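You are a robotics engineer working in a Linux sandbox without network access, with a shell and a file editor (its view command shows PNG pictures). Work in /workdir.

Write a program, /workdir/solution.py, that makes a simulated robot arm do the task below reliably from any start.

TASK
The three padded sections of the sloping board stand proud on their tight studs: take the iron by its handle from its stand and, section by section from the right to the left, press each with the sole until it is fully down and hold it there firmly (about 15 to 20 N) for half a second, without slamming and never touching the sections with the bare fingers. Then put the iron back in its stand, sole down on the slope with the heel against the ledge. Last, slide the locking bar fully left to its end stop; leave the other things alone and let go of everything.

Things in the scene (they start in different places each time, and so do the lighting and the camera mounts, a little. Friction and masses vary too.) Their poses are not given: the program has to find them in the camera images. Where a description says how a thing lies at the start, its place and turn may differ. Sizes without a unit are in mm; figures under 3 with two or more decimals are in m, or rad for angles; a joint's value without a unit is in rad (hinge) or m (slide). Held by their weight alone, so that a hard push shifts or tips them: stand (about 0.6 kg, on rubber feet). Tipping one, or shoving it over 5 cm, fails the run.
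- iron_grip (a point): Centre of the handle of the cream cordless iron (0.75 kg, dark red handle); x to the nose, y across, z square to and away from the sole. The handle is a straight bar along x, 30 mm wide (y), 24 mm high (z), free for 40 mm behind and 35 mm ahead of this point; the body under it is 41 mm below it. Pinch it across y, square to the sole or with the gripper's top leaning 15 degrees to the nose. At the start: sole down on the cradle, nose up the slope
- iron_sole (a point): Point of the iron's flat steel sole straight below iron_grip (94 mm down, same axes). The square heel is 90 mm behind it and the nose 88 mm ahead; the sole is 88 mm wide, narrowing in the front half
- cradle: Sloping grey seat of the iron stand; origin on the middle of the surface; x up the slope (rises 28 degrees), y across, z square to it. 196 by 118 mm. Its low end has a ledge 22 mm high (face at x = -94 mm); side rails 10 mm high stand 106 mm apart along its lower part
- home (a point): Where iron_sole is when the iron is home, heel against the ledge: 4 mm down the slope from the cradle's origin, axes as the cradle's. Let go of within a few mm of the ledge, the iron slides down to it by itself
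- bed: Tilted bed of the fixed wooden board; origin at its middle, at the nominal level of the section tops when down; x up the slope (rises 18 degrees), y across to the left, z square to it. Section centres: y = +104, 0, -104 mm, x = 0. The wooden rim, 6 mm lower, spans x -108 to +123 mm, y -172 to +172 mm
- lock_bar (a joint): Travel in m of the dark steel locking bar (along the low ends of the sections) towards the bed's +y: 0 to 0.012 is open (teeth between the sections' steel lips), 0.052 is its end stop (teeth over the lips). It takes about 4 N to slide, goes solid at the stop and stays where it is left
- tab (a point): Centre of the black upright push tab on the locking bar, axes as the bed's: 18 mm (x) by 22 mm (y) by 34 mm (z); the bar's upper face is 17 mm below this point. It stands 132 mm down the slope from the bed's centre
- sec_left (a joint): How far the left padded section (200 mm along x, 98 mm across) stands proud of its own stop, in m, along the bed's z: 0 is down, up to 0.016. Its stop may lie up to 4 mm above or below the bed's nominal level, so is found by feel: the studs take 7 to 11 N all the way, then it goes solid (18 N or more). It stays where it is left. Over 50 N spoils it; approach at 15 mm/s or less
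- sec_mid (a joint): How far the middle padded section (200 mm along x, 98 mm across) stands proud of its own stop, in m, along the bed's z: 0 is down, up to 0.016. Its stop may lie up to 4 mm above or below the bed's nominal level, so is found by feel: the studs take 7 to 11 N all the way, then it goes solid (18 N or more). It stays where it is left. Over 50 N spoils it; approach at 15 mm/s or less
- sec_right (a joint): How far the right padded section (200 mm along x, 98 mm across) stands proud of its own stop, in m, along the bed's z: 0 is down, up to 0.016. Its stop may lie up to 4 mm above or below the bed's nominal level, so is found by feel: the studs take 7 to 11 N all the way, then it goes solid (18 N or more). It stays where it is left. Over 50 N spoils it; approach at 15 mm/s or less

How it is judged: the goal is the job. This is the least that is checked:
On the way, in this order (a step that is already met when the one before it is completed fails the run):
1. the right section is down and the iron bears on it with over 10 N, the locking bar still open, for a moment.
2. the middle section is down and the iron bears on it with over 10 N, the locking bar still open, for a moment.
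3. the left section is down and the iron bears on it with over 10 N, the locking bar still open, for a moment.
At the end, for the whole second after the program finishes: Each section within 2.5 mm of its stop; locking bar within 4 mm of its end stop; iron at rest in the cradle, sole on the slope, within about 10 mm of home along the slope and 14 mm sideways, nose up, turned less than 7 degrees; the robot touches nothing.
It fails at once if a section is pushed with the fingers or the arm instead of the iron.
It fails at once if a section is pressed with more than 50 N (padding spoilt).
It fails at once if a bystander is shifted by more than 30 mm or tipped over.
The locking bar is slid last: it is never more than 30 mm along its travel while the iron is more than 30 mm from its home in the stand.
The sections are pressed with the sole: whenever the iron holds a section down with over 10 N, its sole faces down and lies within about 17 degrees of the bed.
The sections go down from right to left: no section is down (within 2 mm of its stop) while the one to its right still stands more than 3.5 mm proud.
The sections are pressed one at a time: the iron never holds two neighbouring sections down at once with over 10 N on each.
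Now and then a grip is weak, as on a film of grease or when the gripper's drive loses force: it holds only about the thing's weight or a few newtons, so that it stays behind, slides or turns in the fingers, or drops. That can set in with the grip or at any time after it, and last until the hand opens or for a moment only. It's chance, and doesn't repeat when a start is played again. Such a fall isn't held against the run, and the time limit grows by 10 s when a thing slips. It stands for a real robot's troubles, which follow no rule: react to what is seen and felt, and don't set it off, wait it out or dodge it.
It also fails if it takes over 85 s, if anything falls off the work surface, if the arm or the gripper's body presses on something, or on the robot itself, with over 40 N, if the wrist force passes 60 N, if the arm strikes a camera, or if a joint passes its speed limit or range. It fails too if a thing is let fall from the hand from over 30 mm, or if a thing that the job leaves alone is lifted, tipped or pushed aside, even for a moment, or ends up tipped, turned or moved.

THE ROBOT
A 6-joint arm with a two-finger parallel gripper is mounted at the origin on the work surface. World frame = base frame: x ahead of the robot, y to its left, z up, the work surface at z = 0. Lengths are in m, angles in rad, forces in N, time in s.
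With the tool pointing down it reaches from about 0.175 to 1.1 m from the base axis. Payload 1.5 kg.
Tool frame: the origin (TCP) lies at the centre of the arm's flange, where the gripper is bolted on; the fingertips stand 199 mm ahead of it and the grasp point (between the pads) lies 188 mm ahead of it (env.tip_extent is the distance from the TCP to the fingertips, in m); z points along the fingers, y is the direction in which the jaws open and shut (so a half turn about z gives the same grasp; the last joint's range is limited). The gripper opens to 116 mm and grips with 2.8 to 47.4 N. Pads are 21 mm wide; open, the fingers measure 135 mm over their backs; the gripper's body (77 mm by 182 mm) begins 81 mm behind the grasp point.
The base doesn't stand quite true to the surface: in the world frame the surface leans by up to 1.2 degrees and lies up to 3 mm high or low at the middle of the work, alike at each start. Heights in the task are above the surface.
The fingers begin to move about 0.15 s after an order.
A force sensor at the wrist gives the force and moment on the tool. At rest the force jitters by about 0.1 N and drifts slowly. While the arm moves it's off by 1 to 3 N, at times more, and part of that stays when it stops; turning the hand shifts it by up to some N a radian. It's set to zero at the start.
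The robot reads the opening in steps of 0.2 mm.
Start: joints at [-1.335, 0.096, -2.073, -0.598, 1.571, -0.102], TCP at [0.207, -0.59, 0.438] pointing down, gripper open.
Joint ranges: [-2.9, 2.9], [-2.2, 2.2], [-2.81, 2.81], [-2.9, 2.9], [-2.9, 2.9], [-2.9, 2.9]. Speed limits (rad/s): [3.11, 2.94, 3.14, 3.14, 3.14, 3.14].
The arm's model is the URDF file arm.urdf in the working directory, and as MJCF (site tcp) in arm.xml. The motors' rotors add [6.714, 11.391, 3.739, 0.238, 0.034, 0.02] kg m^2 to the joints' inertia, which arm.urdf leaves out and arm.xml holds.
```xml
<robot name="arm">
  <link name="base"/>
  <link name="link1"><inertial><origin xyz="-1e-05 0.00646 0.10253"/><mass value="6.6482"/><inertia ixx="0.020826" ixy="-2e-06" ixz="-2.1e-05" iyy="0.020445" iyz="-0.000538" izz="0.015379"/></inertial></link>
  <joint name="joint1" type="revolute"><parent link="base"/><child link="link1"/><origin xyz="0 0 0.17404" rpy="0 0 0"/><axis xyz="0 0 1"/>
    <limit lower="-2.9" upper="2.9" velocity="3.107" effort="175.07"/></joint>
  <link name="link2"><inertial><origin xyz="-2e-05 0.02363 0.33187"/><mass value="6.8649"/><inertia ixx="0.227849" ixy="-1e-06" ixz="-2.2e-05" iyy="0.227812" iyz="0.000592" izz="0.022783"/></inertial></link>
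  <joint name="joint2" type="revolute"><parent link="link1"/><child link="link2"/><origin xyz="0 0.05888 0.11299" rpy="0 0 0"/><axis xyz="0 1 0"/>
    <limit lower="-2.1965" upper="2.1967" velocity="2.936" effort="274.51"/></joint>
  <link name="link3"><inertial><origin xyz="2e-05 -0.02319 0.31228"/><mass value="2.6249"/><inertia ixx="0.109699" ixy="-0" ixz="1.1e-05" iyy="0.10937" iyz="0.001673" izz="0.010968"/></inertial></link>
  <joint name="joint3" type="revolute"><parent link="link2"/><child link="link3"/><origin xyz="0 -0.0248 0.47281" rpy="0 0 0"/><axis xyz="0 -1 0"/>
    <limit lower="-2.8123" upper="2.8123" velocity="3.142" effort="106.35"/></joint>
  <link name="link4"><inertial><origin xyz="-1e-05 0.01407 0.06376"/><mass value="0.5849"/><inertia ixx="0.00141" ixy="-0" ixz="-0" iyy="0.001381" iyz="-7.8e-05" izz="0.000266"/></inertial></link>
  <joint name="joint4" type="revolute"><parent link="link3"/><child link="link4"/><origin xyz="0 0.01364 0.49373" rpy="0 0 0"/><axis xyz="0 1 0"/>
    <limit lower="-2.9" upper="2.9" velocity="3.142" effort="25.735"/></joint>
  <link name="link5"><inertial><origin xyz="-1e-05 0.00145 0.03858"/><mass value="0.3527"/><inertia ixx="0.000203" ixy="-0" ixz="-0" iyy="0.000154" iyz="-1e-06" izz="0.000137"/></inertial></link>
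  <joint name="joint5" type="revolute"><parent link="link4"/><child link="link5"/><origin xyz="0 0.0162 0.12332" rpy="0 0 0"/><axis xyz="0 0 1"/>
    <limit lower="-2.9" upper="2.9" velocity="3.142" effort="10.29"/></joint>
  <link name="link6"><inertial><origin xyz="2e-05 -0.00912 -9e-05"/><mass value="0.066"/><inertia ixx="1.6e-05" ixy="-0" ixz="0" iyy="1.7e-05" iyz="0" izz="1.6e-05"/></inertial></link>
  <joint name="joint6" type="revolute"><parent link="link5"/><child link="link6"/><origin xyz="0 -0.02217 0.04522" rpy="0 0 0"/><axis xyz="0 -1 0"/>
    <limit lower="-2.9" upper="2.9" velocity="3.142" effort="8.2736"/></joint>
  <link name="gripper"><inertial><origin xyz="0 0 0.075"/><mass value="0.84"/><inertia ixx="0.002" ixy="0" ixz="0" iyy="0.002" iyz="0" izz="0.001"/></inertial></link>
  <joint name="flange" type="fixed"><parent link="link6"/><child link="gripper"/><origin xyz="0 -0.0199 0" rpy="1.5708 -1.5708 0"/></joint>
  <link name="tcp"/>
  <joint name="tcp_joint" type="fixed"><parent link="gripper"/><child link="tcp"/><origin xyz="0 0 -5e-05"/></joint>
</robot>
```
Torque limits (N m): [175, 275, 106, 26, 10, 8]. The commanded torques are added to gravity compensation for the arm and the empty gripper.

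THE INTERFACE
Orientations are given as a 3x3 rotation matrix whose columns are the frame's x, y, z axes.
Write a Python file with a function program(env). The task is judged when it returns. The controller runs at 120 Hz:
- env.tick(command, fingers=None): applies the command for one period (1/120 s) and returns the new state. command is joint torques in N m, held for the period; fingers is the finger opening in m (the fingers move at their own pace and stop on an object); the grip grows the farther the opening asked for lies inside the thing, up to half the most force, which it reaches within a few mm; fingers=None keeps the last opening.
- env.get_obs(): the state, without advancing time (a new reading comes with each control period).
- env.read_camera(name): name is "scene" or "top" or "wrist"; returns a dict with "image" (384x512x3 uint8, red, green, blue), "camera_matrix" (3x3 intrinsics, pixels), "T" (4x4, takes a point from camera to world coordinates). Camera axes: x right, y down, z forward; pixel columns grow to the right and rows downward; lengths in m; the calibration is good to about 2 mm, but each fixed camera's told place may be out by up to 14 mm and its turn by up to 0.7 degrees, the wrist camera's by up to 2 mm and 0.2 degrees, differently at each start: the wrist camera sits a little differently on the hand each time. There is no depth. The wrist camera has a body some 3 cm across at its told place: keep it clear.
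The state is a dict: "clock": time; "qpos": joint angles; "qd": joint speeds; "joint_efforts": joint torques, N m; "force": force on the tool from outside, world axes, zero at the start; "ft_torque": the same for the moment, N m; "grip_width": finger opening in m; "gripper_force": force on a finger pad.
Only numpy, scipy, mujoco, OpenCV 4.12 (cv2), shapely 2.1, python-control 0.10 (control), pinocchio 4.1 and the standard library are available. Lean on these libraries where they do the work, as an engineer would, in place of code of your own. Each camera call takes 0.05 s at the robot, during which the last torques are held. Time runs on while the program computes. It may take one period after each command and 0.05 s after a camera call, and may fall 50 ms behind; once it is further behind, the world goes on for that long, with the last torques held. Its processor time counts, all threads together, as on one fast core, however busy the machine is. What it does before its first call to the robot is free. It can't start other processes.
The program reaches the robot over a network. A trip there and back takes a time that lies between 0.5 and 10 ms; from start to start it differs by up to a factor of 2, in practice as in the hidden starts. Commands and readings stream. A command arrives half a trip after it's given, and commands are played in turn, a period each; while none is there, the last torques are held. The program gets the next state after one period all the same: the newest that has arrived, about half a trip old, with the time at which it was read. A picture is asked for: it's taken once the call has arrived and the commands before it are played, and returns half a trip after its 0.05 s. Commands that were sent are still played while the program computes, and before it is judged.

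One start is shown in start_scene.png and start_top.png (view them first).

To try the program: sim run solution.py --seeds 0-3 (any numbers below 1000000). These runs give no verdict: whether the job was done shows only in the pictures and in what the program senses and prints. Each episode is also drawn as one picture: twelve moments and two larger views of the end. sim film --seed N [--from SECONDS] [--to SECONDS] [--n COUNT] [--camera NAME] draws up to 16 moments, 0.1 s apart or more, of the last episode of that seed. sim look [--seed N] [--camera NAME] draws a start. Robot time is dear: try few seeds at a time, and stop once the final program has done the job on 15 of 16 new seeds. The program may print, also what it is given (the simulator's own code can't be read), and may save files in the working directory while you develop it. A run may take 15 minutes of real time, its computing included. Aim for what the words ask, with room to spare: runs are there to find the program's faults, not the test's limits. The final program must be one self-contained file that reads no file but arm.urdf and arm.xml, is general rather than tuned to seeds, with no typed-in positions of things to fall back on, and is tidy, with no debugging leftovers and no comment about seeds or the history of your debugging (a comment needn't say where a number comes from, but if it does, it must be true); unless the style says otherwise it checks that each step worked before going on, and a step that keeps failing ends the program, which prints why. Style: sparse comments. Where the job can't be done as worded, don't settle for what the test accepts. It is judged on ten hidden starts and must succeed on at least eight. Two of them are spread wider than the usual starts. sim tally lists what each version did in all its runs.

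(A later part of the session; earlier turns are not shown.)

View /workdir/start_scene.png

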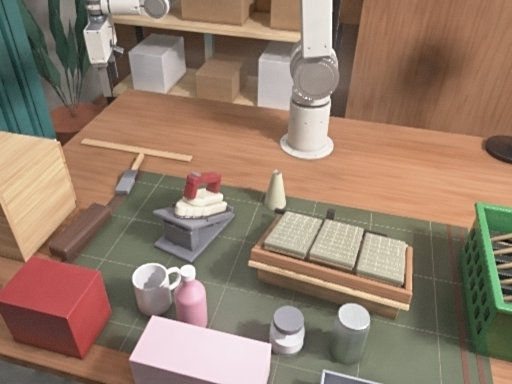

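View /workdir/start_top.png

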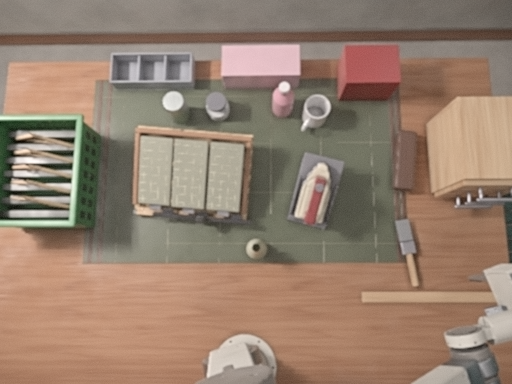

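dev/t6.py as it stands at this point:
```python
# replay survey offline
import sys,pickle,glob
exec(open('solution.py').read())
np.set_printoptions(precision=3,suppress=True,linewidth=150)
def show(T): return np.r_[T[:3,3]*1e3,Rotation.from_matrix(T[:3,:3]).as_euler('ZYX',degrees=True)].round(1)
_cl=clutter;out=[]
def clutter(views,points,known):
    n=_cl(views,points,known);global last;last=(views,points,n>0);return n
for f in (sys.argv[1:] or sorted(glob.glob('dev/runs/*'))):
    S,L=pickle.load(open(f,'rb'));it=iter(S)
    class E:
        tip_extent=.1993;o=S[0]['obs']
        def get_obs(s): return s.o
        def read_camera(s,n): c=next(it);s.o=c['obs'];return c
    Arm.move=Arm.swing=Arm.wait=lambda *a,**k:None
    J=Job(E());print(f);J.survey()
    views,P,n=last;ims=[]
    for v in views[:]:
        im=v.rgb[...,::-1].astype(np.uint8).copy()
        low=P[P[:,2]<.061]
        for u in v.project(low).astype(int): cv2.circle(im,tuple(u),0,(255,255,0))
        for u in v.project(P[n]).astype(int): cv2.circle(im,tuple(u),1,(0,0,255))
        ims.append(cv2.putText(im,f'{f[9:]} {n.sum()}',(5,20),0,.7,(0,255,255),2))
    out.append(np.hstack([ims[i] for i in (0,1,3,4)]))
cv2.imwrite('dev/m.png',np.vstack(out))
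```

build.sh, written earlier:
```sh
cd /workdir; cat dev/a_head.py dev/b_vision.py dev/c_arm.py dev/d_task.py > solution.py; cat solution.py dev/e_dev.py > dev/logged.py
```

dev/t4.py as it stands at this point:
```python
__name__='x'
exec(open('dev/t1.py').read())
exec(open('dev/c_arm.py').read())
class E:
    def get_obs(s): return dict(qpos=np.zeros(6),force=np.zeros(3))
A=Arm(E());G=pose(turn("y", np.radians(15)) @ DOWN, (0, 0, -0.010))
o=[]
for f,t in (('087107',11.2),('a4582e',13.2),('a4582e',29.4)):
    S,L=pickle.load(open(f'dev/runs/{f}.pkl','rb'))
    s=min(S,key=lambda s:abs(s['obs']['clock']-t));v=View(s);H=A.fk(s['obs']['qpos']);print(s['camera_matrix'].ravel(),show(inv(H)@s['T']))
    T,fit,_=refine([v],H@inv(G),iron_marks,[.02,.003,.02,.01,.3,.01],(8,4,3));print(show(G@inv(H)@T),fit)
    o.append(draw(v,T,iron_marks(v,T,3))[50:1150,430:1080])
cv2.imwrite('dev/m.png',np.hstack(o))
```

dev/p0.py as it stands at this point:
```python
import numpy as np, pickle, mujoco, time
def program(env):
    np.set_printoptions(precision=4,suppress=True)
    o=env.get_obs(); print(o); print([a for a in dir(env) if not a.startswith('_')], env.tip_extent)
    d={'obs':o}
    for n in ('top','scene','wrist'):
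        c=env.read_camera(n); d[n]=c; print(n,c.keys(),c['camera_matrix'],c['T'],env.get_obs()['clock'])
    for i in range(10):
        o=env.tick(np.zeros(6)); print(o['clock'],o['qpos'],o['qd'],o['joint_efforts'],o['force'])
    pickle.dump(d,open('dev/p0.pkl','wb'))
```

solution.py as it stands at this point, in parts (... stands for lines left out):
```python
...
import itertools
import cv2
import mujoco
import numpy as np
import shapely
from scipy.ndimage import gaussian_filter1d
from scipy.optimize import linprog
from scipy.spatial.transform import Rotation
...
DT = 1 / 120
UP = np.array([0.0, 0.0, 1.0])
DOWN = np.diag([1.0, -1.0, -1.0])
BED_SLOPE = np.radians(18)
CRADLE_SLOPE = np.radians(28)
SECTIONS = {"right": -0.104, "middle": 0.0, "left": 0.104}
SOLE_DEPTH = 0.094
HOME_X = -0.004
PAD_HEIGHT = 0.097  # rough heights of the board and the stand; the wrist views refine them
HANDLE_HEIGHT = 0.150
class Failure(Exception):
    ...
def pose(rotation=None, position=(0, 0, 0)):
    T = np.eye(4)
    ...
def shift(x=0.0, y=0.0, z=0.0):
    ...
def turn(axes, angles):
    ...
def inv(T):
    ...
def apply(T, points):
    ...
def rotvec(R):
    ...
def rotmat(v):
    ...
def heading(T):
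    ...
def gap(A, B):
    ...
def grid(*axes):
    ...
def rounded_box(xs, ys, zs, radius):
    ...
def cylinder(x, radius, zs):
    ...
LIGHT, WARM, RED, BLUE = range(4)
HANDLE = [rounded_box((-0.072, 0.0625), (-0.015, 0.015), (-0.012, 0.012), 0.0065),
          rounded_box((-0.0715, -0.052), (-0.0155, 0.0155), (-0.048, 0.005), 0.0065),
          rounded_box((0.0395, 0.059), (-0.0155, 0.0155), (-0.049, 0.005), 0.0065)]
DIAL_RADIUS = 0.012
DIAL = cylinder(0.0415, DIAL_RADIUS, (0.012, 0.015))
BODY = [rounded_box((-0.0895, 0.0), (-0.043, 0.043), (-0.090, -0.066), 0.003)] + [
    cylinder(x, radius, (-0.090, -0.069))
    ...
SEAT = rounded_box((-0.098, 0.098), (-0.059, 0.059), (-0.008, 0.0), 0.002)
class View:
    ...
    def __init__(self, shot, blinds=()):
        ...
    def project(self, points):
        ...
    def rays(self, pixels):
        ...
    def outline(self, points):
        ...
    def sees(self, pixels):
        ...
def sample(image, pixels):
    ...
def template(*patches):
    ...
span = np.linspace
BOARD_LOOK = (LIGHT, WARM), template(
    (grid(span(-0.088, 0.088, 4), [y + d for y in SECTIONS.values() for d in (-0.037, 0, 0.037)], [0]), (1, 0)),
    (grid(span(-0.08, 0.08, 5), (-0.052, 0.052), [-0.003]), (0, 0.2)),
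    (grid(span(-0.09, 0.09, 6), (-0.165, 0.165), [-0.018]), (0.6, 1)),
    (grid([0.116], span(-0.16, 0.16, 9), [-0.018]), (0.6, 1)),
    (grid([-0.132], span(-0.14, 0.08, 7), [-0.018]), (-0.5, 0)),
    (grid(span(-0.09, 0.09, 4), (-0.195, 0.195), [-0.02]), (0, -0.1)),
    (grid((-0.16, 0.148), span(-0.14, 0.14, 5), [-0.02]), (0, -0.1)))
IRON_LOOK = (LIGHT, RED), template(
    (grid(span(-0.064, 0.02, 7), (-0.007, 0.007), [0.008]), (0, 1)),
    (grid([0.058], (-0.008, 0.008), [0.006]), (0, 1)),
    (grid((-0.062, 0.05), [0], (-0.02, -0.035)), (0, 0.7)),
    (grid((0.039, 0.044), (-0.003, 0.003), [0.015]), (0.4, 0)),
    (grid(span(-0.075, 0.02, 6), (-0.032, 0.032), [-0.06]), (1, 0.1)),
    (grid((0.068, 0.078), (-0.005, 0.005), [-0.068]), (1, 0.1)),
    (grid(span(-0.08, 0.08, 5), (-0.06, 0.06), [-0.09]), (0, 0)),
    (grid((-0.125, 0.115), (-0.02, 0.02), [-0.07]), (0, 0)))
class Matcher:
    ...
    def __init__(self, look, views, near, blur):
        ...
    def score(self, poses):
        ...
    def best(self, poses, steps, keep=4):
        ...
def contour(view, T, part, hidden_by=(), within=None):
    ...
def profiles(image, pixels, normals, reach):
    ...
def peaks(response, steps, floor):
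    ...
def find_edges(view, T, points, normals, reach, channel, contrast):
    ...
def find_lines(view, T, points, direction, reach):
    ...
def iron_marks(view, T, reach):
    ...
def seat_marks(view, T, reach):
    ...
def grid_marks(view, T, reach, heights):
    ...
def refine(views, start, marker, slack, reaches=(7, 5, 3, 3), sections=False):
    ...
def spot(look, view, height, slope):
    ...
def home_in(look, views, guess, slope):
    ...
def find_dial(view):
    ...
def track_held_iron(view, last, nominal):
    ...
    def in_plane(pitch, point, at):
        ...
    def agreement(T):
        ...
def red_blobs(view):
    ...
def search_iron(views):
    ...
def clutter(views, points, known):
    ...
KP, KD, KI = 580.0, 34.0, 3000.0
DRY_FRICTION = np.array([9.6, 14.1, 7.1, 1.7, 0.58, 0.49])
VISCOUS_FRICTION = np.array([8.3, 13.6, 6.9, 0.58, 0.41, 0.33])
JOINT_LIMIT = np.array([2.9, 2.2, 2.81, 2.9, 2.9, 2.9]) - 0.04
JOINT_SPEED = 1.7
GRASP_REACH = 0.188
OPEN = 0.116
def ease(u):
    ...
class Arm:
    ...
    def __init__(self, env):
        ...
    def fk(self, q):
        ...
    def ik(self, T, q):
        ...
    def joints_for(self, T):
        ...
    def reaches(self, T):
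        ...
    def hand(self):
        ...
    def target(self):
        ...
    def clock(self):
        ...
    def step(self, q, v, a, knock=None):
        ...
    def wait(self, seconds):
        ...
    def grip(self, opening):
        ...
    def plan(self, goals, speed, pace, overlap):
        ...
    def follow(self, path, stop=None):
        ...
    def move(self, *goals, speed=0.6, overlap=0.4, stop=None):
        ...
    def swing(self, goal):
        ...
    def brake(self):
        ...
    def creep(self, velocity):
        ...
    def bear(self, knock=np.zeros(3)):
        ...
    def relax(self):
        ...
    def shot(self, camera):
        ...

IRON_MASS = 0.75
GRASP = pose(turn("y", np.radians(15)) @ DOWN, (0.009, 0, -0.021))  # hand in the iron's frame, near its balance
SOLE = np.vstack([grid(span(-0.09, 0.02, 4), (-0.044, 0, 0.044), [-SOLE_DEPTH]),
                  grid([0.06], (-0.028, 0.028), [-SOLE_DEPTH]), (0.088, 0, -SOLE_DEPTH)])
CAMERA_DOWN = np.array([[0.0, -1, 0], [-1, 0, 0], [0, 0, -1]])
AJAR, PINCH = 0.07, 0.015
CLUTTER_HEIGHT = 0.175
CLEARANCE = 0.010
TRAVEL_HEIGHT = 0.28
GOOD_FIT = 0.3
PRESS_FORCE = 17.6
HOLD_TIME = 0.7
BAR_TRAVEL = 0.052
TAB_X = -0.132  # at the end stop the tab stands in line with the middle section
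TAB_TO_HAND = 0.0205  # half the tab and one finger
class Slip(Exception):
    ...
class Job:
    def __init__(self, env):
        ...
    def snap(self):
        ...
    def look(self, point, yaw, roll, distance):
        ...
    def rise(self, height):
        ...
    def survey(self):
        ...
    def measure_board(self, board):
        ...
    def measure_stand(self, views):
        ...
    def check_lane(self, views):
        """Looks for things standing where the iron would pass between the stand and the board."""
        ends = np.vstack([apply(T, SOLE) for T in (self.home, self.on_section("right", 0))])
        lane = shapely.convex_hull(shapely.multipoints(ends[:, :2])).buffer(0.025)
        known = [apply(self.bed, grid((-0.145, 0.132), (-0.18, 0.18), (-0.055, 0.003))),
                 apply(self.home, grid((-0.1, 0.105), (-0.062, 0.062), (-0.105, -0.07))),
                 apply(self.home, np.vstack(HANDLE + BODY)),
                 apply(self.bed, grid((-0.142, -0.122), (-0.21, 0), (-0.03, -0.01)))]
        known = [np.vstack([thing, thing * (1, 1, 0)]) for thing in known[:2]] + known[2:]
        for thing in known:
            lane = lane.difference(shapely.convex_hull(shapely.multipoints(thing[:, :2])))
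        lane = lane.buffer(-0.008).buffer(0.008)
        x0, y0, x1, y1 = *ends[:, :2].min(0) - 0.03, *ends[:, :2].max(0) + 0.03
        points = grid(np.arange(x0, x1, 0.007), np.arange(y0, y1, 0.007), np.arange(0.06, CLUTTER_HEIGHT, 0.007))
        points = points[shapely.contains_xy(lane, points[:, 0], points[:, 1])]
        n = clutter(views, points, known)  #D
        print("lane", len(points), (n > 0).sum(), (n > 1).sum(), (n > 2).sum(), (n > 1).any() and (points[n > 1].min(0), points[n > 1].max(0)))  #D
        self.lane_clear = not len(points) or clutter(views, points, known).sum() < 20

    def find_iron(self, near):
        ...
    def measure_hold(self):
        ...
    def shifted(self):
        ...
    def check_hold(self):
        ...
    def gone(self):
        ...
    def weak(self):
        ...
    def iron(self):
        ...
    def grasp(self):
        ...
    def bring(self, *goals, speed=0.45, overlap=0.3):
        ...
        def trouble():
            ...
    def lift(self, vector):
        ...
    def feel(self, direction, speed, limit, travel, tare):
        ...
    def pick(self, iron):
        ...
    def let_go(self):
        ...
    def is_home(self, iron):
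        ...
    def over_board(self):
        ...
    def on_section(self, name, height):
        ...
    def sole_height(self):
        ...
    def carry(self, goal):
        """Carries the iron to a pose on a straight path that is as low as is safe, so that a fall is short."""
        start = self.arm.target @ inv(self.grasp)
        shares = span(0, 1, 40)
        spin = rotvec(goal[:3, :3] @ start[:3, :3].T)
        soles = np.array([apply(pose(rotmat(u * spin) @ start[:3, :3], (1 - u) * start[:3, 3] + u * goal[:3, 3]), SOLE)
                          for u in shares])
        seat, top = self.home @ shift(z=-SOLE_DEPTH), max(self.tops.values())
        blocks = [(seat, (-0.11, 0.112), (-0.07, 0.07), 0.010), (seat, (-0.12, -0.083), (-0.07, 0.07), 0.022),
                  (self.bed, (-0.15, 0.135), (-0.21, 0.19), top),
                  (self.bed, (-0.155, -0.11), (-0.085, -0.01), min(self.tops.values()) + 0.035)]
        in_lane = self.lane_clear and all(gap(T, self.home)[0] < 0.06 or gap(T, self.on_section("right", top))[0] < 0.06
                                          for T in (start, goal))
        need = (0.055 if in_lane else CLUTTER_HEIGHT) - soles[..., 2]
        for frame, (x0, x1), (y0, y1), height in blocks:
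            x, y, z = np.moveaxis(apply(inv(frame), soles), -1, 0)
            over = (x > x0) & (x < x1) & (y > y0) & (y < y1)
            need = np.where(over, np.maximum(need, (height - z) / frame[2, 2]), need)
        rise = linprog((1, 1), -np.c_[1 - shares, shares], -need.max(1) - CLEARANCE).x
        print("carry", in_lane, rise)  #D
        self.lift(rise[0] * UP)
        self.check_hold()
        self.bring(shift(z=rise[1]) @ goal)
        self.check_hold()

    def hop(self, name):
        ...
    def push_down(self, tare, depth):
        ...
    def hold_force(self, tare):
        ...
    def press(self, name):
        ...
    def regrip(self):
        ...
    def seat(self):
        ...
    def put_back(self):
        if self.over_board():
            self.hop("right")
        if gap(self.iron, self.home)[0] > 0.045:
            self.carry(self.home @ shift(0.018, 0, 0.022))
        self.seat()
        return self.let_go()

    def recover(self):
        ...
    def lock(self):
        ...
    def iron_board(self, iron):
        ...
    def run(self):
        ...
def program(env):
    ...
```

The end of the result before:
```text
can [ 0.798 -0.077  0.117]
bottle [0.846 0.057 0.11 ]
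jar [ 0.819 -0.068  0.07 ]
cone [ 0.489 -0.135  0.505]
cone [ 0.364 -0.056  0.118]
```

```bash
cd /workdir; export OMP_NUM_THREADS=1; python - <<'E'
import pickle
exec(open('solution.py').read())
for f,b,c in (('0c7add',(1630,119),(1546,49)),('ab636e',(1632,905),(1548,810))):
    V=View(pickle.load(open(f'dev/runs/{f}.pkl','rb'))[0][6]);o=V.T[:3,3]
    r,q=V.rays([[b[0]%512,b[1]%384],[c[0]%512,c[1]%384]]);p=o-r*o[2]/r[2];t=(p-o)[:2]@q[:2]/(q[:2]@q[:2]);print(p,o+t*q)
s=open('dev/d_task.py').read()
s=s.replace("np.arange(0.06, CLUTTER_HEIGHT, 0.007)","np.arange(0.06, 0.135, 0.007)").replace("grid((-0.1, 0.105), (-0.062, 0.062), (-0.105, -0.07))","grid((-0.112, 0.105), (-0.064, 0.064), (-0.105, -0.07))")
s=s.replace("clutter(views, points, known).sum() < 20","clutter(views, points, known).sum() < 40")
open('dev/d_task.py','w').write(s)
E
sh dev/build.sh;  python dev/t6.py dev/runs/*.pkl dev/old/{df851f,e4753c,d0c268}.pkl | grep "lane"; sim run dev/logged.py --seeds 117 | grep -v "  hold"
```

```text
[0.80840922 0.01864406 0.        ] [0.80954772 0.01713606 0.16227724]
[0.7836712  0.03485002 0.        ] [0.79767937 0.01440794 0.18493449]
lane 7315 13 2 0 (array([ 0.555, -0.179,  0.06 ]), array([ 0.555, -0.179,  0.067]))
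lane 3883 0 0 0 False
lane 5357 6 6 0 (array([ 0.617, -0.125,  0.095]), array([ 0.624, -0.118,  0.13 ]))
lane 4950 0 0 0 False
lane 11682 54 53 45 (array([ 0.378, -0.089,  0.06 ]), array([ 0.385, -0.047,  0.13 ]))
lane 3905 0 0 0 False
lane 4345 15 7 0 (array([ 0.538, -0.156,  0.088]), array([ 0.538, -0.142,  0.13 ]))
lane 6215 0 0 0 False
lane 11440 6 0 0 False
lane 10670 0 0 0 False
lane 10351 192 144 45 (array([ 0.617, -0.099,  0.095]), array([0.659, 0.027, 0.13 ]))
lane 11528 647 646 646 (array([ 0.61 , -0.138,  0.06 ]), array([ 0.708, -0.033,  0.13 ]))
lane 4323 17 0 0 False
seed 117: ran (62.45 s, 0.51 s of it while the program computed)
  peaks (forces smoothed over 0.04 s; joint_speed as a share of its limit): {'wrist_N': 14.8, 'joint_speed': 0.55}
  printed:
    spot [587.8 202.6  97.   13.9 -18.    0. ] 0.7599826340957939 [ 420.7 -267.8  150.    -6.3  -28.    -0. ] 0.7582233831926655
    bed 0.7405712027760911 [ 2.7  2.8  2.1  0.7  0.3 -0.3] [596.1 194.4  96.6  15.1 -17.7  -0.5] 0.9743589743589743 [ 0.003  -0.0026 -0.0003]
    iron [] [ 429.  -277.4  152.    -6.2  -28.    -0.7] [ 428.5 -277.9  150.    -7.6  -28.    -0. ] 0.6013745704467354
    stand [ 0.8 -1.7 -0.1  0.3  0.   0. ] 0.6033755274261603
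    lane 12012 47 44 21 (array([ 0.6593, -0.0534,  0.102 ]), array([0.6943, 0.0236, 0.13  ]))
    carry False [0.1492 0.1038]
    Slip at 11 s: the iron has moved in the fingers.
    carry False [0.0124 0.1322]
    stand [-0.8 -0.4 -0.1  0.2  0.  -0. ] 0.6647058823529411
    seat [16.3 -0.1  1.3  0.   0.8  0.2]
    seat [-0.1 -0.1  1.4 -0.1  0.9  0.2]
    let go [-1.8 -0.9 -0.2 -0.2  0.3 -0. ] 0.6557788944723618
    carry False [0.1497 0.1038]
       held 16.6 {1: 23.0, -1: 23.0}
    right top 3.0 stop -11.5 True False
    The right section is down.
       held 17.0 {1: 20.0, -1: 23.0}
    middle top -2.6 stop -10.4 True False
    The middle section is down.
       held 17.3 {1: 23.0, -1: 23.0}
    left top -0.3 stop -10.3 True False
    The left section is down.
    carry False [0.1164 0.1331]
    stand [-0.9  0.  -0.2 -0.2  0.  -0. ] 0.5347593582887701
    seat [ 6.5 -0.3 -0.2  0.1 -0.1 -0. ]
    seat [-1.5 -0.3 -0.2  0.1  0.  -0. ]
    let go [-1.8 -0.7 -0.2 -0.4  0.2 -0. ] 0.6517412935323383
    The iron is back in its stand.
    bar -0.0006182483774664314 14.532226149768757 6
    Done.
    dev/runs/ee663e.pkl
seed 117 drawn, picture: /workdir/pics/film_26_117.png
1 run
```

```bash
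cd /workdir; export OMP_NUM_THREADS=1; python - <<'E'
s=open('dev/d_task.py').read()
s=s.replace("clutter(views, points, known).sum() < 40","np.minimum(clutter(views, points, known), 3).sum() < 45").replace("CLUTTER_HEIGHT = 0.175","CLUTTER_HEIGHT = 0.18")
i=s.index("        in_lane = self.lane_clear");j=s.index("        need = (0.055")
s=s[:i]+'''        lane = shapely.linestrings([self.home[:2, 3], self.on_section("right", top)[:2, 3]])
        in_lane = self.lane_clear and lane.distance(shapely.points([start[:2, 3], goal[:2, 3]])).max() < 0.022
'''+s[j:]
s=s.replace("lane.distance(shapely.points([start[:2, 3], goal[:2, 3]]))","shapely.distance(lane, shapely.points([start[:2, 3], goal[:2, 3]]))")
s=s.replace("if gap(self.iron, self.home)[0] > 0.045:","if np.linalg.norm((self.iron - self.home)[:2, 3]) > 0.03:")
open('dev/d_task.py','w').write(s)
E
sh dev/build.sh; cat > dev/t10.py <<'E'
import pickle,glob
exec(open('solution.py').read())
c=pickle.load(open('dev/p0.pkl','rb'))['top'];o=[];R=[]
for f in sorted(glob.glob('dev/top/*')):
    im=cv2.imread(f);v=View(dict(c,image=np.ascontiguousarray(im[...,::-1])))
    B,a=spot(BOARD_LOOK,v,PAD_HEIGHT,BED_SLOPE);I,b=spot(IRON_LOOK,v,HANDLE_HEIGHT,CRADLE_SLOPE)
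    R.append([a,b,*B[:2,3],np.degrees(heading(B)),*I[:2,3],np.degrees(heading(I))])
    cv2.polylines(im,[v.project(apply(B,[(.1,.15,0),(.1,-.15,0),(-.1,-.15,0),(-.1,.15,0)])).astype(np.int32)],False,(255,0,0))
    u=v.project(apply(I,[(-.07,0,0),(.06,0,0)])).astype(int);cv2.arrowedLine(im,tuple(u[0]),tuple(u[1]),(0,255,0));o.append(im[70:310,90:420])
np.set_printoptions(precision=3,suppress=True);print(np.min(R,0),np.max(R,0))
cv2.imwrite('dev/m.png',cv2.resize(np.vstack([np.hstack(o[i*8:i*8+8]) for i in range(6)]),None,fx=.7,fy=.7,interpolation=cv2.INTER_AREA))
E
python dev/t10.py; cat > dev/t11.py <<'E'
import builtins
src=''.join(l for l in open('solution.py') if '#D' not in l)
exec(src)
rng=np.random.default_rng(1);P=builtins.print;print=lambda *a,**k:None
MOUNT=pose(turn('ZYX',np.radians([90,0,-16.18])),(.0826,.0067,-.168))
class E:
    def get_obs(s): return dict(qpos=np.array([-1.335,.096,-2.073,-.598,1.571,-.102]),force=np.zeros(3),clock=0,grip_width=.03,gripper_force=23)
def follow(s,path,stop=None):
    s.q=path[-1];s.obs['qpos']=s.q;s.t=getattr(s,'t',0)+len(path)*DT
    s.lo=min(getattr(s,'lo',0),path[:,2].min());s.vm=max(getattr(s,'vm',0),abs(np.diff(path,axis=0)).max()/DT)
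    if getattr(s,'sw',0): s.zmin=min(getattr(s,'zmin',1),min(s.fk(q)[2,3] for q in path[::8]))
    return True
Arm.follow=follow;Arm.wait=lambda s,t:np.zeros(3);Arm.grip=lambda s,o:None
_sw=Arm.swing
def sw(s,g): s.sw=1;_sw(s,g);s.sw=0
Arm.swing=sw
def creep(s,v): s.fk(s.q);s.q=s.q+np.linalg.solve(s.J,np.r_[v,0,0,0])*DT;s.obs['qpos']=s.q;s.lo=min(s.lo,s.q[2])
Arm.creep=creep
Job.snap=lambda s:None;Job.measure_hold=lambda s:inv(GRASP);Job.measure_stand=lambda s,v:s.home;Job.feel=lambda *a:True
def pd(s,t,d): s.arm.move(shift(*(-.018*s.bed[:3,2]))@s.arm.target);return True
Job.push_down=pd
def lg(s): s.seen=s.held=None;s.arm.move(s.arm.target@shift(z=-.08));return s.home
Job.let_go=lg
bad=0;Z=[]
for k in range(120):
    ex=lambda a,b:rng.choice([a,b,rng.uniform(a,b)])
    B=pose(turn('ZY',(ex(-.7,.75),-BED_SLOPE)),(ex(.46,.66),ex(.02,.30),.097));I=pose(turn('ZY',(ex(-.45,.3),-CRADLE_SLOPE)),(ex(.34,.68),ex(-.43,-.13),.15))
    if B[1,3]-I[1,3]<.28: continue
    J=Job.__new__(Job);J.arm=Arm(E());J.tip=.0113;J.wrist_mount=MOUNT;J.bed=B;J.home=I;J.tops=dict.fromkeys(SECTIONS,0.);J.to_press=list(SECTIONS);J.held=J.view=None;J.lane_clear=k%2
    st='look'
    try:
        J.rise(.33);J.look(I[:3,3],heading(I),-.35,.36);J.look((I[:3,3]+apply(B,(0,-.17,0)))/2-(.015,0,.05),heading(I)/2+heading(B)/2,0,.44)
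        for r in (.12,-.28): J.look(B[:3,3]-(.02,0,0),heading(B),r,.42)
        J.look(I[:3,3],heading(I),.05,.31);st='iron';J.iron_board(I);st='lock';J.lock()
    except Failure as e:
        if 'solid' not in str(e): bad+=1;P(st,e,B[:2,3].round(2),round(heading(B),2),I[:2,3].round(2),round(heading(I),2))
    Z.append([J.arm.zmin,J.arm.lo,J.arm.vm,J.arm.t])
P(bad,len(Z),np.min(Z,0),np.max(Z,0))
E
python dev/t11.py
```

View /workdir/dev/m.png

```text
[  0.679   0.653   0.516  -0.032 -34.214   0.367  -0.389 -17.947] [ 0.81   0.825  0.632  0.214 41.645  0.643 -0.162  9.431]
Traceback (most recent call last):
  File "/workdir/dev/t11.py", line 34, in <module>
    J.look(I[:3,3],heading(I),.05,.31);st='iron';J.iron_board(I);st='lock';J.lock()
                                                                           ~~~~~~^^
  File "<string>", line 1026, in lock
UnboundLocalError: cannot access local variable 'solid' where it is not associated with a value
```

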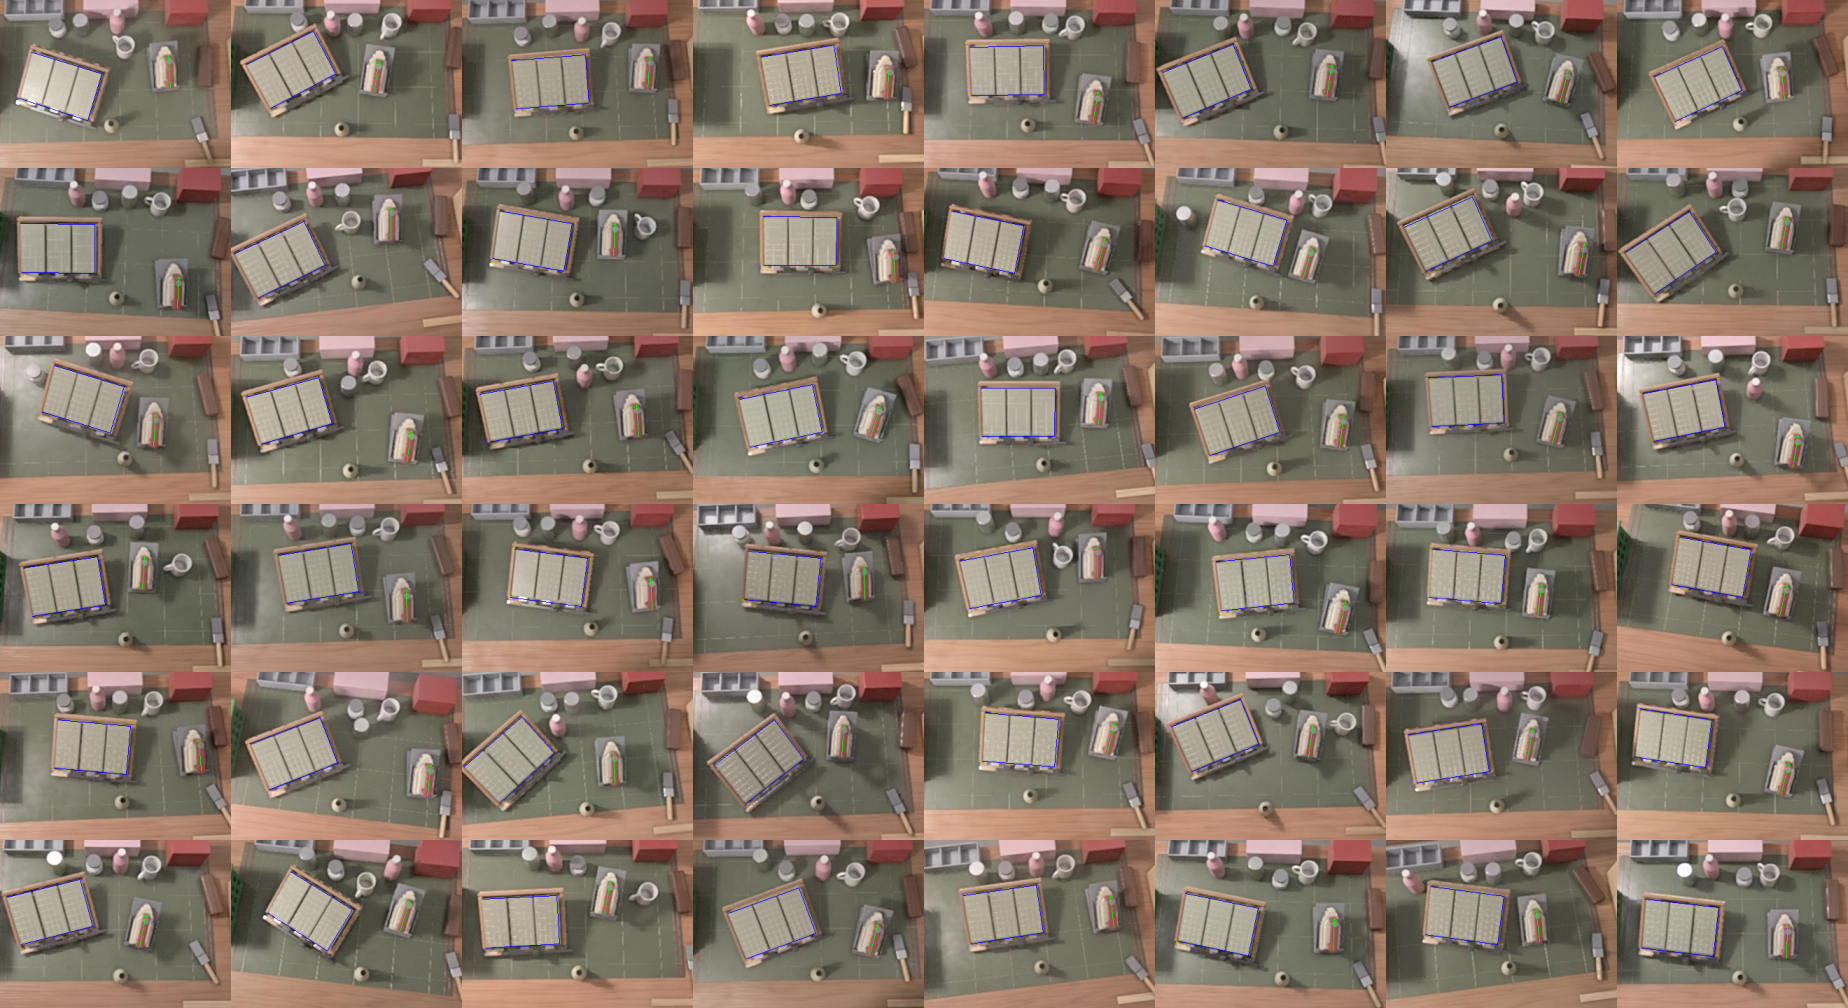

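```bash
cd /workdir; wc -l dev/[a-d]_*.py solution.py; cat dev/d_task.py
```

```text
    89 dev/a_head.py
   323 dev/b_vision.py
   184 dev/c_arm.py
   496 dev/d_task.py
   353 dev/d_task_v1.py
  1092 solution.py
  2537 total
# ---------------------------------------------------------------- task

IRON_MASS = 0.75
GRASP = pose(turn("y", np.radians(15)) @ DOWN, (0.009, 0, -0.021))  # hand in the iron's frame, near its balance
SOLE = np.vstack([grid(span(-0.09, 0.02, 4), (-0.044, 0, 0.044), [-SOLE_DEPTH]),
                  grid([0.06], (-0.028, 0.028), [-SOLE_DEPTH]), (0.088, 0, -SOLE_DEPTH)])
CAMERA_DOWN = np.array([[0.0, -1, 0], [-1, 0, 0], [0, 0, -1]])
AJAR, PINCH = 0.07, 0.015
CLUTTER_HEIGHT = 0.18
CLEARANCE = 0.010
TRAVEL_HEIGHT = 0.28
GOOD_FIT = 0.3
PRESS_FORCE = 17.6
HOLD_TIME = 0.7
BAR_TRAVEL = 0.052
TAB_X = -0.132  # at the end stop the tab stands in line with the middle section
TAB_TO_HAND = 0.0205  # half the tab and one finger


class Slip(Exception):
    """The iron is not where it should be."""


class Job:
    def __init__(self, env):
        self.arm = Arm(env)
        self.tip = env.tip_extent - GRASP_REACH
        self.wrist_mount = inv(self.arm.hand) @ self.arm.shot("wrist")["T"]
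        self.bed = self.home = self.taken_from = self.view = None
        self.hanging = None  # wrist force with the iron hanging free
        self.seen = None  # the iron in the hand's frame as the camera last measured it; None with the hand empty
        self.held = None  # the same without the camera's bias
        self.lane_clear = False
        self.tops = {}
        self.to_press = list(SECTIONS)

    # ---- seeing

    def snap(self):
        shot, hand, half = self.arm.shot("wrist"), self.arm.hand, self.arm.obs["grip_width"] / 2
        fingers = [grid((-0.013, 0.013), side * (half + np.array([-0.002, 0.014])), (-0.1, 0.013)) for side in (-1, 1)]
        return View(shot, [apply(hand, finger) for finger in fingers])

    def look(self, point, yaw, roll, distance):
        """Wrist picture of a point, from further forward where the arm would fold too tightly."""
        for pitch in np.arange(-0.2, 0.7, 0.1):
            R = turn("ZYX", (yaw, pitch, roll))
            hand = pose(R @ CAMERA_DOWN, point + distance * R[:, 2]) @ inv(self.wrist_mount)
            if self.arm.reaches(shift(x=-0.02) @ hand):
                self.arm.swing(hand)
                self.arm.wait(0.1)
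                return self.snap()
        raise Failure("there is no viewpoint within reach")

    def rise(self, height):
        now = self.arm.target
        if now[2, 3] < height:
            self.arm.move(shift(z=height - now[2, 3]) @ now)

    def survey(self):
        """Finds the board, the stand and the iron; returns the iron's pose."""
        top = View(self.arm.shot("top"))
        board, board_score = spot(BOARD_LOOK, top, PAD_HEIGHT, BED_SLOPE)
        iron, iron_score = spot(IRON_LOOK, top, HANDLE_HEIGHT, CRADLE_SLOPE)
        print("spot", show(board), board_score, show(iron), iron_score)  #D
        if min(board_score, iron_score) < 0.45:
            raise Failure("the top camera does not show the board and the iron")
        self.rise(0.33)
        aside = self.look(iron[:3, 3], heading(iron), -0.35, 0.36)
        between = (iron[:3, 3] + apply(board, (0, -0.17, 0))) / 2
        lane_views = [self.look(between - (0.015, 0, 0.05), heading(iron) / 2 + heading(board) / 2, 0, 0.44)]
        lane_views += self.measure_board(board)
        for attempt in range(3):
            views = [aside, self.look(iron[:3, 3], heading(iron), 0.05 - 0.1 * attempt, 0.31)]
            guess, _ = home_in(IRON_LOOK, views, iron, CRADLE_SLOPE)
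            table = self.bed[:3, :3] @ turn("y", BED_SLOPE)
            guess[:3, :3] = table @ turn("ZY", (heading(guess) - heading(table), -CRADLE_SLOPE))
            found, fit, _ = refine(views, guess, iron_marks, [0.02] * 3 + [0.001, 0.002, 0.1], (10, 7, 5, 3, 3))
            print("iron", _, show(guess), show(found), fit)  #D
            if fit > GOOD_FIT:
                self.home = found
                self.home = self.measure_stand(views)
                self.check_lane(lane_views + views)
                return found
        raise Failure("the iron cannot be made out in the wrist pictures")

    def measure_board(self, board):
        for attempt in range(3):
            views = [self.look(board[:3, 3] - (0.02, 0, 0), heading(board), roll - 0.1 * attempt, 0.42)
                     for roll in (0.12, -0.28)]
            guess, score = home_in(BOARD_LOOK, views, board, BED_SLOPE)
            self.bed, fit, heights = refine(views, guess, grid_marks, [0.02] * 3 + [0.015, 0.015, 0.1], sections=True)
            print("bed", score, show(inv(guess) @ self.bed), show(self.bed), fit, heights)  #D
            if fit > 0.5 and np.abs((inv(guess) @ self.bed)[:2, 3]).max() < 0.011:
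                self.tops = dict(zip(SECTIONS, heights))
                return views
        raise Failure("the board cannot be made out in the wrist pictures")

    def measure_stand(self, views):
        """The iron's home pose by the outline of the stand."""
        seat = shift(-HOME_X, 0, -SOLE_DEPTH)
        cradle, fit, _ = refine(views, self.home @ seat, seat_marks, [0.01, 0.01, 0.001, 0.001, 0.002, 0.1], (10, 6, 3, 3))
        print("stand", show(inv(self.home) @ cradle @ inv(seat)), fit)  #D
        return cradle @ inv(seat) if fit > 0.4 else self.home

    def check_lane(self, views):
        """Looks for things standing where the iron would pass between the stand and the board."""
        ends = np.vstack([apply(T, SOLE) for T in (self.home, self.on_section("right", 0))])
        lane = shapely.convex_hull(shapely.multipoints(ends[:, :2])).buffer(0.025)
        known = [apply(self.bed, grid((-0.145, 0.132), (-0.18, 0.18), (-0.055, 0.003))),
                 apply(self.home, grid((-0.112, 0.105), (-0.064, 0.064), (-0.105, -0.07))),
                 apply(self.home, np.vstack(HANDLE + BODY)),
                 apply(self.bed, grid((-0.142, -0.122), (-0.21, 0), (-0.03, -0.01)))]
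        known = [np.vstack([thing, thing * (1, 1, 0)]) for thing in known[:2]] + known[2:]
        for thing in known:
            lane = lane.difference(shapely.convex_hull(shapely.multipoints(thing[:, :2])))
        lane = lane.buffer(-0.008).buffer(0.008)
        x0, y0, x1, y1 = *ends[:, :2].min(0) - 0.03, *ends[:, :2].max(0) + 0.03
        points = grid(np.arange(x0, x1, 0.007), np.arange(y0, y1, 0.007), np.arange(0.06, 0.135, 0.007))
        points = points[shapely.contains_xy(lane, points[:, 0], points[:, 1])]
        n = clutter(views, points, known)  #D
        print("lane", len(points), (n > 0).sum(), (n > 1).sum(), (n > 2).sum(), (n > 1).any() and (points[n > 1].min(0), points[n > 1].max(0)))  #D
        self.lane_clear = not len(points) or np.minimum(clutter(views, points, known), 3).sum() < 45

    def find_iron(self, near):
        """Pose of the iron after it has been dropped or set down near a point."""
        self.arm.opening = OPEN
        near = np.r_[near[:2], min(near[2], 0.16)]
        yaw = np.arctan2(near[1], near[0])
        self.rise(TRAVEL_HEIGHT)
        for distance, back in ((0.33, 0), (0.48, 0.05), (0.48, 0.15)):
            point = near - (back, 0, 0)
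            views = [self.look(point, yaw, -0.3, distance), self.look(point, yaw, 0.15, distance)]
            iron, fit = search_iron(views)
            print("found", None if iron is None else show(iron), fit)  #D
            if fit > GOOD_FIT:
                return iron
        raise Failure("the iron has been lost from sight")

    def measure_hold(self):
        """Pose of the iron in the hand's frame, from the wrist camera."""
        view, hand = self.snap(), self.arm.hand
        iron, fit = track_held_iron(view, hand @ self.seen, hand @ inv(GRASP))
        print("  hold", round(self.arm.clock, 2), show(GRASP @ inv(hand) @ iron), round(fit, 2), round(self.arm.obs["gripper_force"], 1), self.arm.force.round(1))  #D
        self.view = view
        if fit < 0.25 or self.gone():
            raise Slip("the iron is not in the fingers")
        return inv(hand) @ iron

    def shifted(self):
        """Whether the iron has moved in the fingers; if so, takes up its new place there."""
        now = self.measure_hold()
        sight = self.seen[:3, 3] - self.wrist_mount[:3, 3]
        travel = now[:3, 3] - self.seen[:3, 3]
        across = np.linalg.norm(np.cross(travel, sight)) / np.linalg.norm(sight)  # depth is the less certain part
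        if across < 0.0025 and np.linalg.norm(travel) < 0.009 and gap(now, self.seen)[1] < np.radians(6):
            return False
        self.seen, self.held = now, now @ inv(self.seen) @ self.held
        return True

    def check_hold(self):
        if self.shifted():
            raise Slip("the iron has moved in the fingers")
        if self.weak():
            raise Slip("the grip has lost force")

    def gone(self):
        return self.arm.obs["grip_width"] < 0.026

    def weak(self):
        return self.arm.obs["gripper_force"] < 12

    # ---- handling the iron

    @property
    def iron(self):
        return self.arm.hand @ self.held

    @property
    def grasp(self):
        """Where to put the hand relative to a wanted pose of the iron.

        An iron that has turned in the fingers is not turned back: it is kept higher, and rights itself on touching.
        """
        hand = inv(self.held)
        reach = hand[2, 3] / hand[2, 2]
        upright = pose(GRASP[:3, :3], hand[:3, 3] + reach * (GRASP[:3, 2] - hand[:3, 2]))
        upright[1, 3] = 0
        return shift(z=-SOLE_DEPTH - apply(upright @ self.held, SOLE)[:, 2].min()) @ upright

    def bring(self, *goals, speed=0.45, overlap=0.3):
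        """Moves the held iron through poses, stopping if it is lost or runs into something."""
        arm = self.arm
        armed, width = arm.clock + 0.3, arm.obs["grip_width"]

        def trouble():
            bumped = arm.clock > armed and np.linalg.norm(arm.force - self.hanging) > 16
            return bumped or self.gone() or arm.obs["grip_width"] > width + 0.003

        if not arm.move(*[T @ self.grasp for T in goals], speed=speed, overlap=overlap, stop=trouble):
            raise Slip("the iron has left the fingers" if self.gone() else "the iron has met something")

    def lift(self, vector):
        self.bring(shift(*vector) @ self.arm.target @ inv(self.grasp))

    def feel(self, direction, speed, limit, travel, tare):
        """Creeps until the force against the motion passes the limit; False if it never does."""
        for _ in range(int(travel / speed / DT)):
            self.arm.creep(speed * direction)
            if (tare - self.arm.force) @ direction > limit:
                return True
            if self.gone():
                raise Slip("the iron has left the fingers")
        return False

    def pick(self, iron):
        arm = self.arm
        if iron[2, 2] < np.cos(np.radians(50)):
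            raise Failure("the iron has fallen on its side")
        arm.opening = AJAR
        arm.move(iron @ GRASP @ shift(z=-0.07))
        tare = arm.wait(0.05)
        if not arm.move(iron @ GRASP, speed=0.25, stop=lambda: np.linalg.norm(arm.force - tare) > 10):
            arm.move(arm.target @ shift(z=-0.005))
        self.taken_from = iron
        self.hanging = arm.wait(0.1) - 9.81 * IRON_MASS * UP
        arm.grip(PINCH)
        self.seen = self.held = inv(GRASP)
        self.seen = self.measure_hold()
        distance, angle = gap(self.seen, self.held)
        if distance > 0.008 or angle > np.radians(6):
            self.held = self.seen
        arm.payload = IRON_MASS
        self.lift(0.012 * UP)
        force = arm.wait(0.15)
        self.check_hold()
        self.hanging = force

    def let_go(self):
        """Opens the hand and backs off; returns the iron's pose if it lies at home, else None."""
        self.arm.payload = 0.0
        self.arm.grip(AJAR)
        self.seen = self.held = None
        self.arm.move(self.arm.target @ shift(z=-0.08))
        self.arm.wait(0.1)
        iron, fit, _ = refine([self.snap()], self.home, iron_marks, [0.02, 0.02, 0.0005, 0.002, 0.02, 0.1], (14, 8, 4, 3))
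        print("let go", show(inv(self.home) @ iron), fit)  #D
        return iron if fit > GOOD_FIT and self.is_home(iron) else None

    def is_home(self, iron):
        offset = inv(self.home @ shift(z=-SOLE_DEPTH)) @ iron @ shift(z=-SOLE_DEPTH)
        return np.all(np.abs(offset[:3, 3]) < (0.006, 0.010, 0.006)) and gap(self.home, iron)[1] < np.radians(5)

    def over_board(self):
        x, y, _ = (inv(self.bed) @ self.iron)[:3, 3]
        return abs(x) < 0.045 and abs(y) < 0.14 and abs(heading(inv(self.bed) @ self.arm.hand)) < 0.15

    def on_section(self, name, height):
        return self.bed @ shift(0, SECTIONS[name], height + SOLE_DEPTH)

    def sole_height(self):
        return apply(inv(self.bed) @ self.iron, SOLE)[:, 2].min()

    def carry(self, goal):
        """Carries the iron to a pose on a straight path that is as low as is safe, so that a fall is short."""
        start = self.arm.target @ inv(self.grasp)
        shares = span(0, 1, 40)
        spin = rotvec(goal[:3, :3] @ start[:3, :3].T)
        soles = np.array([apply(pose(rotmat(u * spin) @ start[:3, :3], (1 - u) * start[:3, 3] + u * goal[:3, 3]), SOLE)
                          for u in shares])
        seat, top = self.home @ shift(z=-SOLE_DEPTH), max(self.tops.values())
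        blocks = [(seat, (-0.11, 0.112), (-0.07, 0.07), 0.010), (seat, (-0.12, -0.083), (-0.07, 0.07), 0.022),
                  (self.bed, (-0.15, 0.135), (-0.21, 0.19), top),
                  (self.bed, (-0.155, -0.11), (-0.085, -0.01), min(self.tops.values()) + 0.035)]
        lane = shapely.linestrings([self.home[:2, 3], self.on_section("right", top)[:2, 3]])
        in_lane = self.lane_clear and shapely.distance(lane, shapely.points([start[:2, 3], goal[:2, 3]])).max() < 0.022
        need = (0.055 if in_lane else CLUTTER_HEIGHT) - soles[..., 2]
        for frame, (x0, x1), (y0, y1), height in blocks:
            x, y, z = np.moveaxis(apply(inv(frame), soles), -1, 0)
            over = (x > x0) & (x < x1) & (y > y0) & (y < y1)
            need = np.where(over, np.maximum(need, (height - z) / frame[2, 2]), need)
        rise = linprog((1, 1), -np.c_[1 - shares, shares], -need.max(1) - CLEARANCE).x
        print("carry", in_lane, rise)  #D
        self.lift(rise[0] * UP)
        self.check_hold()
        self.bring(shift(z=rise[1]) @ goal)
        self.check_hold()

    def hop(self, name):
        """Takes the iron just over the sections to the named one."""
        height = max(self.tops.values()) + CLEARANCE
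        if abs((inv(self.bed) @ self.iron)[1, 3] - SECTIONS[name]) > 0.005:
            self.lift(max(height - self.sole_height(), 0) * self.bed[:3, 2])
            self.check_hold()
            self.bring(self.on_section(name, height), speed=0.35)
            self.check_hold()

    def push_down(self, tare, depth):
        """Pushes along the bed's normal until things go solid, and holds the force. Returns whether they did."""
        arm, normal = self.arm, self.bed[:3, 2]
        start = arm.target[:3, 3] @ normal
        for limit in (13, 15, 16.5, 16.5):
            force = 0.0
            while force < limit:
                travel = start - arm.target[:3, 3] @ normal
                if travel > depth or self.gone():
                    return False
                force = (arm.force - tare) @ normal
                arm.push = -0.6 * np.clip(force, 0, 11) * normal
                arm.creep(-(0.011 if travel < 0.003 else 0.0065) * normal)
            if self.hold_force(tare):
                return True
        return False

    def hold_force(self, tare):
        """Brings the force to its mark and holds it. False if the thing under the hand still yields.

        A steady push would break the joints free in jerks of some 10 N, so they are nudged by knocks of one period.
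        """
        arm, normal = self.arm, self.bed[:3, 2]
        level, before = arm.hand[:3, 3] @ normal, None
        knocks, steady = {1: 14.0, -1: 20.0}, 0.0
        for _ in range(60):
            for _ in range(7):
                arm.bear()
            lack = PRESS_FORCE - (arm.force - tare) @ normal
            if arm.hand[:3, 3] @ normal < level - 0.0006:
                return False
            steady = steady + 8 * DT if abs(lack) < 1.9 else 0.0
            if steady > HOLD_TIME:
                print("   held", round(PRESS_FORCE - lack, 1), knocks)  #D
                return True
            way = int(np.sign(lack)) if abs(lack) > (1.9 if steady > 0.1 else 1.0) else 0
            if way and (before is None or abs(lack - before) < 0.6):
                knocks[way] = min(knocks[way] + 3, 100)
            arm.bear(-way * knocks.get(way, 0) * normal)
            before = lack
        return False

    def press(self, name):
        """Presses a section down, and renews the grip if it gives way."""
        arm, normal = self.arm, self.bed[:3, 2]
        self.bring(self.on_section(name, self.tops[name] + 0.006), speed=0.25)
        tare = arm.wait(0.25)
        resting = (tare - self.hanging) @ normal > 3.5
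        solid = self.push_down(self.hanging if resting else tare, 0.036 + max(self.grasp[2, 3] - GRASP[2, 3], 0))
        depth = inv(self.held)[2, 3]
        try:
            gave_way = self.shifted() and inv(self.held)[2, 3] < depth - 0.003
            stop = (inv(self.bed) @ self.iron)[2, 3] - SOLE_DEPTH
            print(name, "top", round(self.tops[name] * 1e3, 1), "stop", round(stop * 1e3, 1), solid, resting)  #D
            if gave_way or self.weak():
                self.regrip()
        finally:
            arm.relax()
        if not solid or stop > self.tops[name] + 0.008:
            raise Slip(f"the {name} section did not go solid under the iron")
        self.tops[name] = stop
        if name in self.to_press:
            self.to_press.remove(name)
            print(f"The {name} section is down.")

    def regrip(self):
        """Opens and shuts the fingers while their tips pin the iron, which would slide off the board if let go."""
        print("The grip has given way; gripping afresh.")
        for opening, seconds in ((0.046, 0.16), (PINCH, 0.5)):
            self.arm.opening = opening
            for _ in range(round(seconds / DT)):
                self.arm.bear()
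        self.shifted()

    def seat(self):
        """Lowers the iron onto the stand's slope and back against the ledge."""
        heel = apply(self.grasp @ self.held, SOLE)[:, 0].min() - SOLE[:, 0].min()
        over = shift(0.006 - min(heel, 0), 0, 0.006)
        self.bring(self.home @ over @ shift(0.012, 0, 0.016))
        self.check_hold()
        home = self.measure_stand([self.view])
        if gap(home, self.home)[0] > 0.005 or gap(home, self.home)[1] > np.radians(3):  # the stand has been nudged
            self.home = home
        self.bring(self.home @ over, speed=0.25)
        tare, normal = self.arm.wait(0.25), self.home[:3, 2]
        droop = np.ptp(apply(self.grasp @ self.held, SOLE)[:, 2])
        if not self.feel(-normal, 0.006, 3.0 + 100 * droop, 0.018 + droop, tare):
            raise Slip("the iron did not touch the stand")
        self.shifted()
        print("seat", show(inv(self.home) @ self.iron))  #D
        self.feel(-self.home[:3, 0], 0.008, 3.5, (inv(self.home) @ self.iron)[0, 3] + 0.001, self.arm.wait(0.1))
        x, _, z = (inv(self.home) @ self.iron)[:3, 3]
        print("seat", show(inv(self.home) @ self.iron))  #D
        if z > 0.012:
            raise Slip("the iron came to rest too high over the stand")

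    def put_back(self):
        if self.over_board():
            self.hop("right")
        if np.linalg.norm((self.iron - self.home)[:2, 3]) > 0.03:
            self.carry(self.home @ shift(0.018, 0, 0.022))
        self.seat()
        return self.let_go()

    def recover(self):
        """Deals with a slip. Returns the iron's pose if it has to be picked up again."""
        arm = self.arm
        near = (arm.hand @ inv(GRASP))[:3, 3]
        arm.wait(0.2)
        try:
            self.shifted()
            near = self.iron[:3, 3]
            holding = arm.obs["grip_width"] < 0.036 and not self.gone()
        except Slip:
            holding = False
        if not holding or gap(self.iron, self.taken_from)[0] < 0.007:
            iron = self.let_go()
        elif self.over_board():
            y = (inv(self.bed) @ self.iron)[1, 3]
            allowed = [name for name in SECTIONS if name not in self.to_press[1:]]
            self.press(min(allowed, key=lambda name: abs(SECTIONS[name] - y)))
            return None
        else:
            iron = self.put_back()
            near = self.home[:3, 3]
        return self.find_iron(near) if iron is None else iron

    # ---- the locking bar

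    def lock(self):
        arm, left = self.arm, self.bed[:3, 1]
        tips = (TAB_X - 0.003, -BAR_TRAVEL - TAB_TO_HAND - 0.008, np.mean(list(self.tops.values())) + 0.012)
        for lean in np.radians((28, 36, 44)):
            start = self.bed @ pose(turn("y", lean) @ DOWN, tips) @ shift(z=-self.tip)
            above = start @ shift(z=-0.2)
            if all(arm.reaches(shift(x=-0.01) @ T) for T in (start, above, shift(*(0.06 * left)) @ start)):
                break
        arm.opening = 0.0
        self.rise(TRAVEL_HEIGHT - 0.02)
        arm.swing(above)
        arm.move(start @ shift(z=-0.04))
        tare = arm.wait(0.1)
        if not arm.move(start, speed=0.1, stop=lambda: np.linalg.norm(arm.force - tare) > 9):
            arm.move(above)
            raise Failure("the fingers met something beside the tab")
        tare = arm.wait(0.2)
        solid, first = 0, None  #D
        while solid < 6:
            short = -(inv(self.bed) @ arm.hand)[1, 3] - TAB_TO_HAND
            force = (tare - arm.force) @ left
            if short < -0.008 or (inv(self.bed) @ arm.target)[1, 3] + TAB_TO_HAND + short > 0.015:
                break
            solid = solid + 1 if force > 11 else 0
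            arm.push = 0.7 * np.clip(force, 0, 11) * left
            arm.creep(np.clip(2 * short, 0.008, 0.025) * left)
        arm.push = np.zeros(3)
        print("bar", short, force, solid)  #D
        clear = shift(*(-0.012 * left)) @ arm.target
        arm.move(clear, clear @ shift(z=-0.12), overlap=0.2)
        self.snap()  #D
        if solid < 6 or abs(short) > 0.005:
            raise Failure(f"the locking bar did not go solid at its end stop ({1000 * short:.0f} mm short)")

    def iron_board(self, iron):
        """One go at what is left to do with the iron; returns where it lies afterwards."""
        if self.held is None:
            self.pick(iron)
        while self.to_press:
            name = self.to_press[0]
            if self.over_board():
                self.hop(name)
            else:
                self.carry(self.on_section("right", max(self.tops.values()) + CLEARANCE))
                self.hop(name)
            self.press(name)
        iron = self.put_back()
        return self.find_iron(self.home[:3, 3]) if iron is None else iron

    def run(self):
        iron, slipped = self.survey(), False
        for _ in range(12):
            try:
                iron, slipped = self.recover() if slipped else self.iron_board(iron), False
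            except Slip as why:
                print(f"Slip at {self.arm.clock:.0f} s: {why}.")
                slipped = True
                continue
            if self.held is None and not self.to_press and self.is_home(iron):
                print("The iron is back in its stand.")
                return self.lock()
        raise Failure("the iron keeps slipping")


def program(env):
    try:
        Job(env).run()
        print("Done.")
    except Failure as why:
        print(f"Stopped: {why}.")
```

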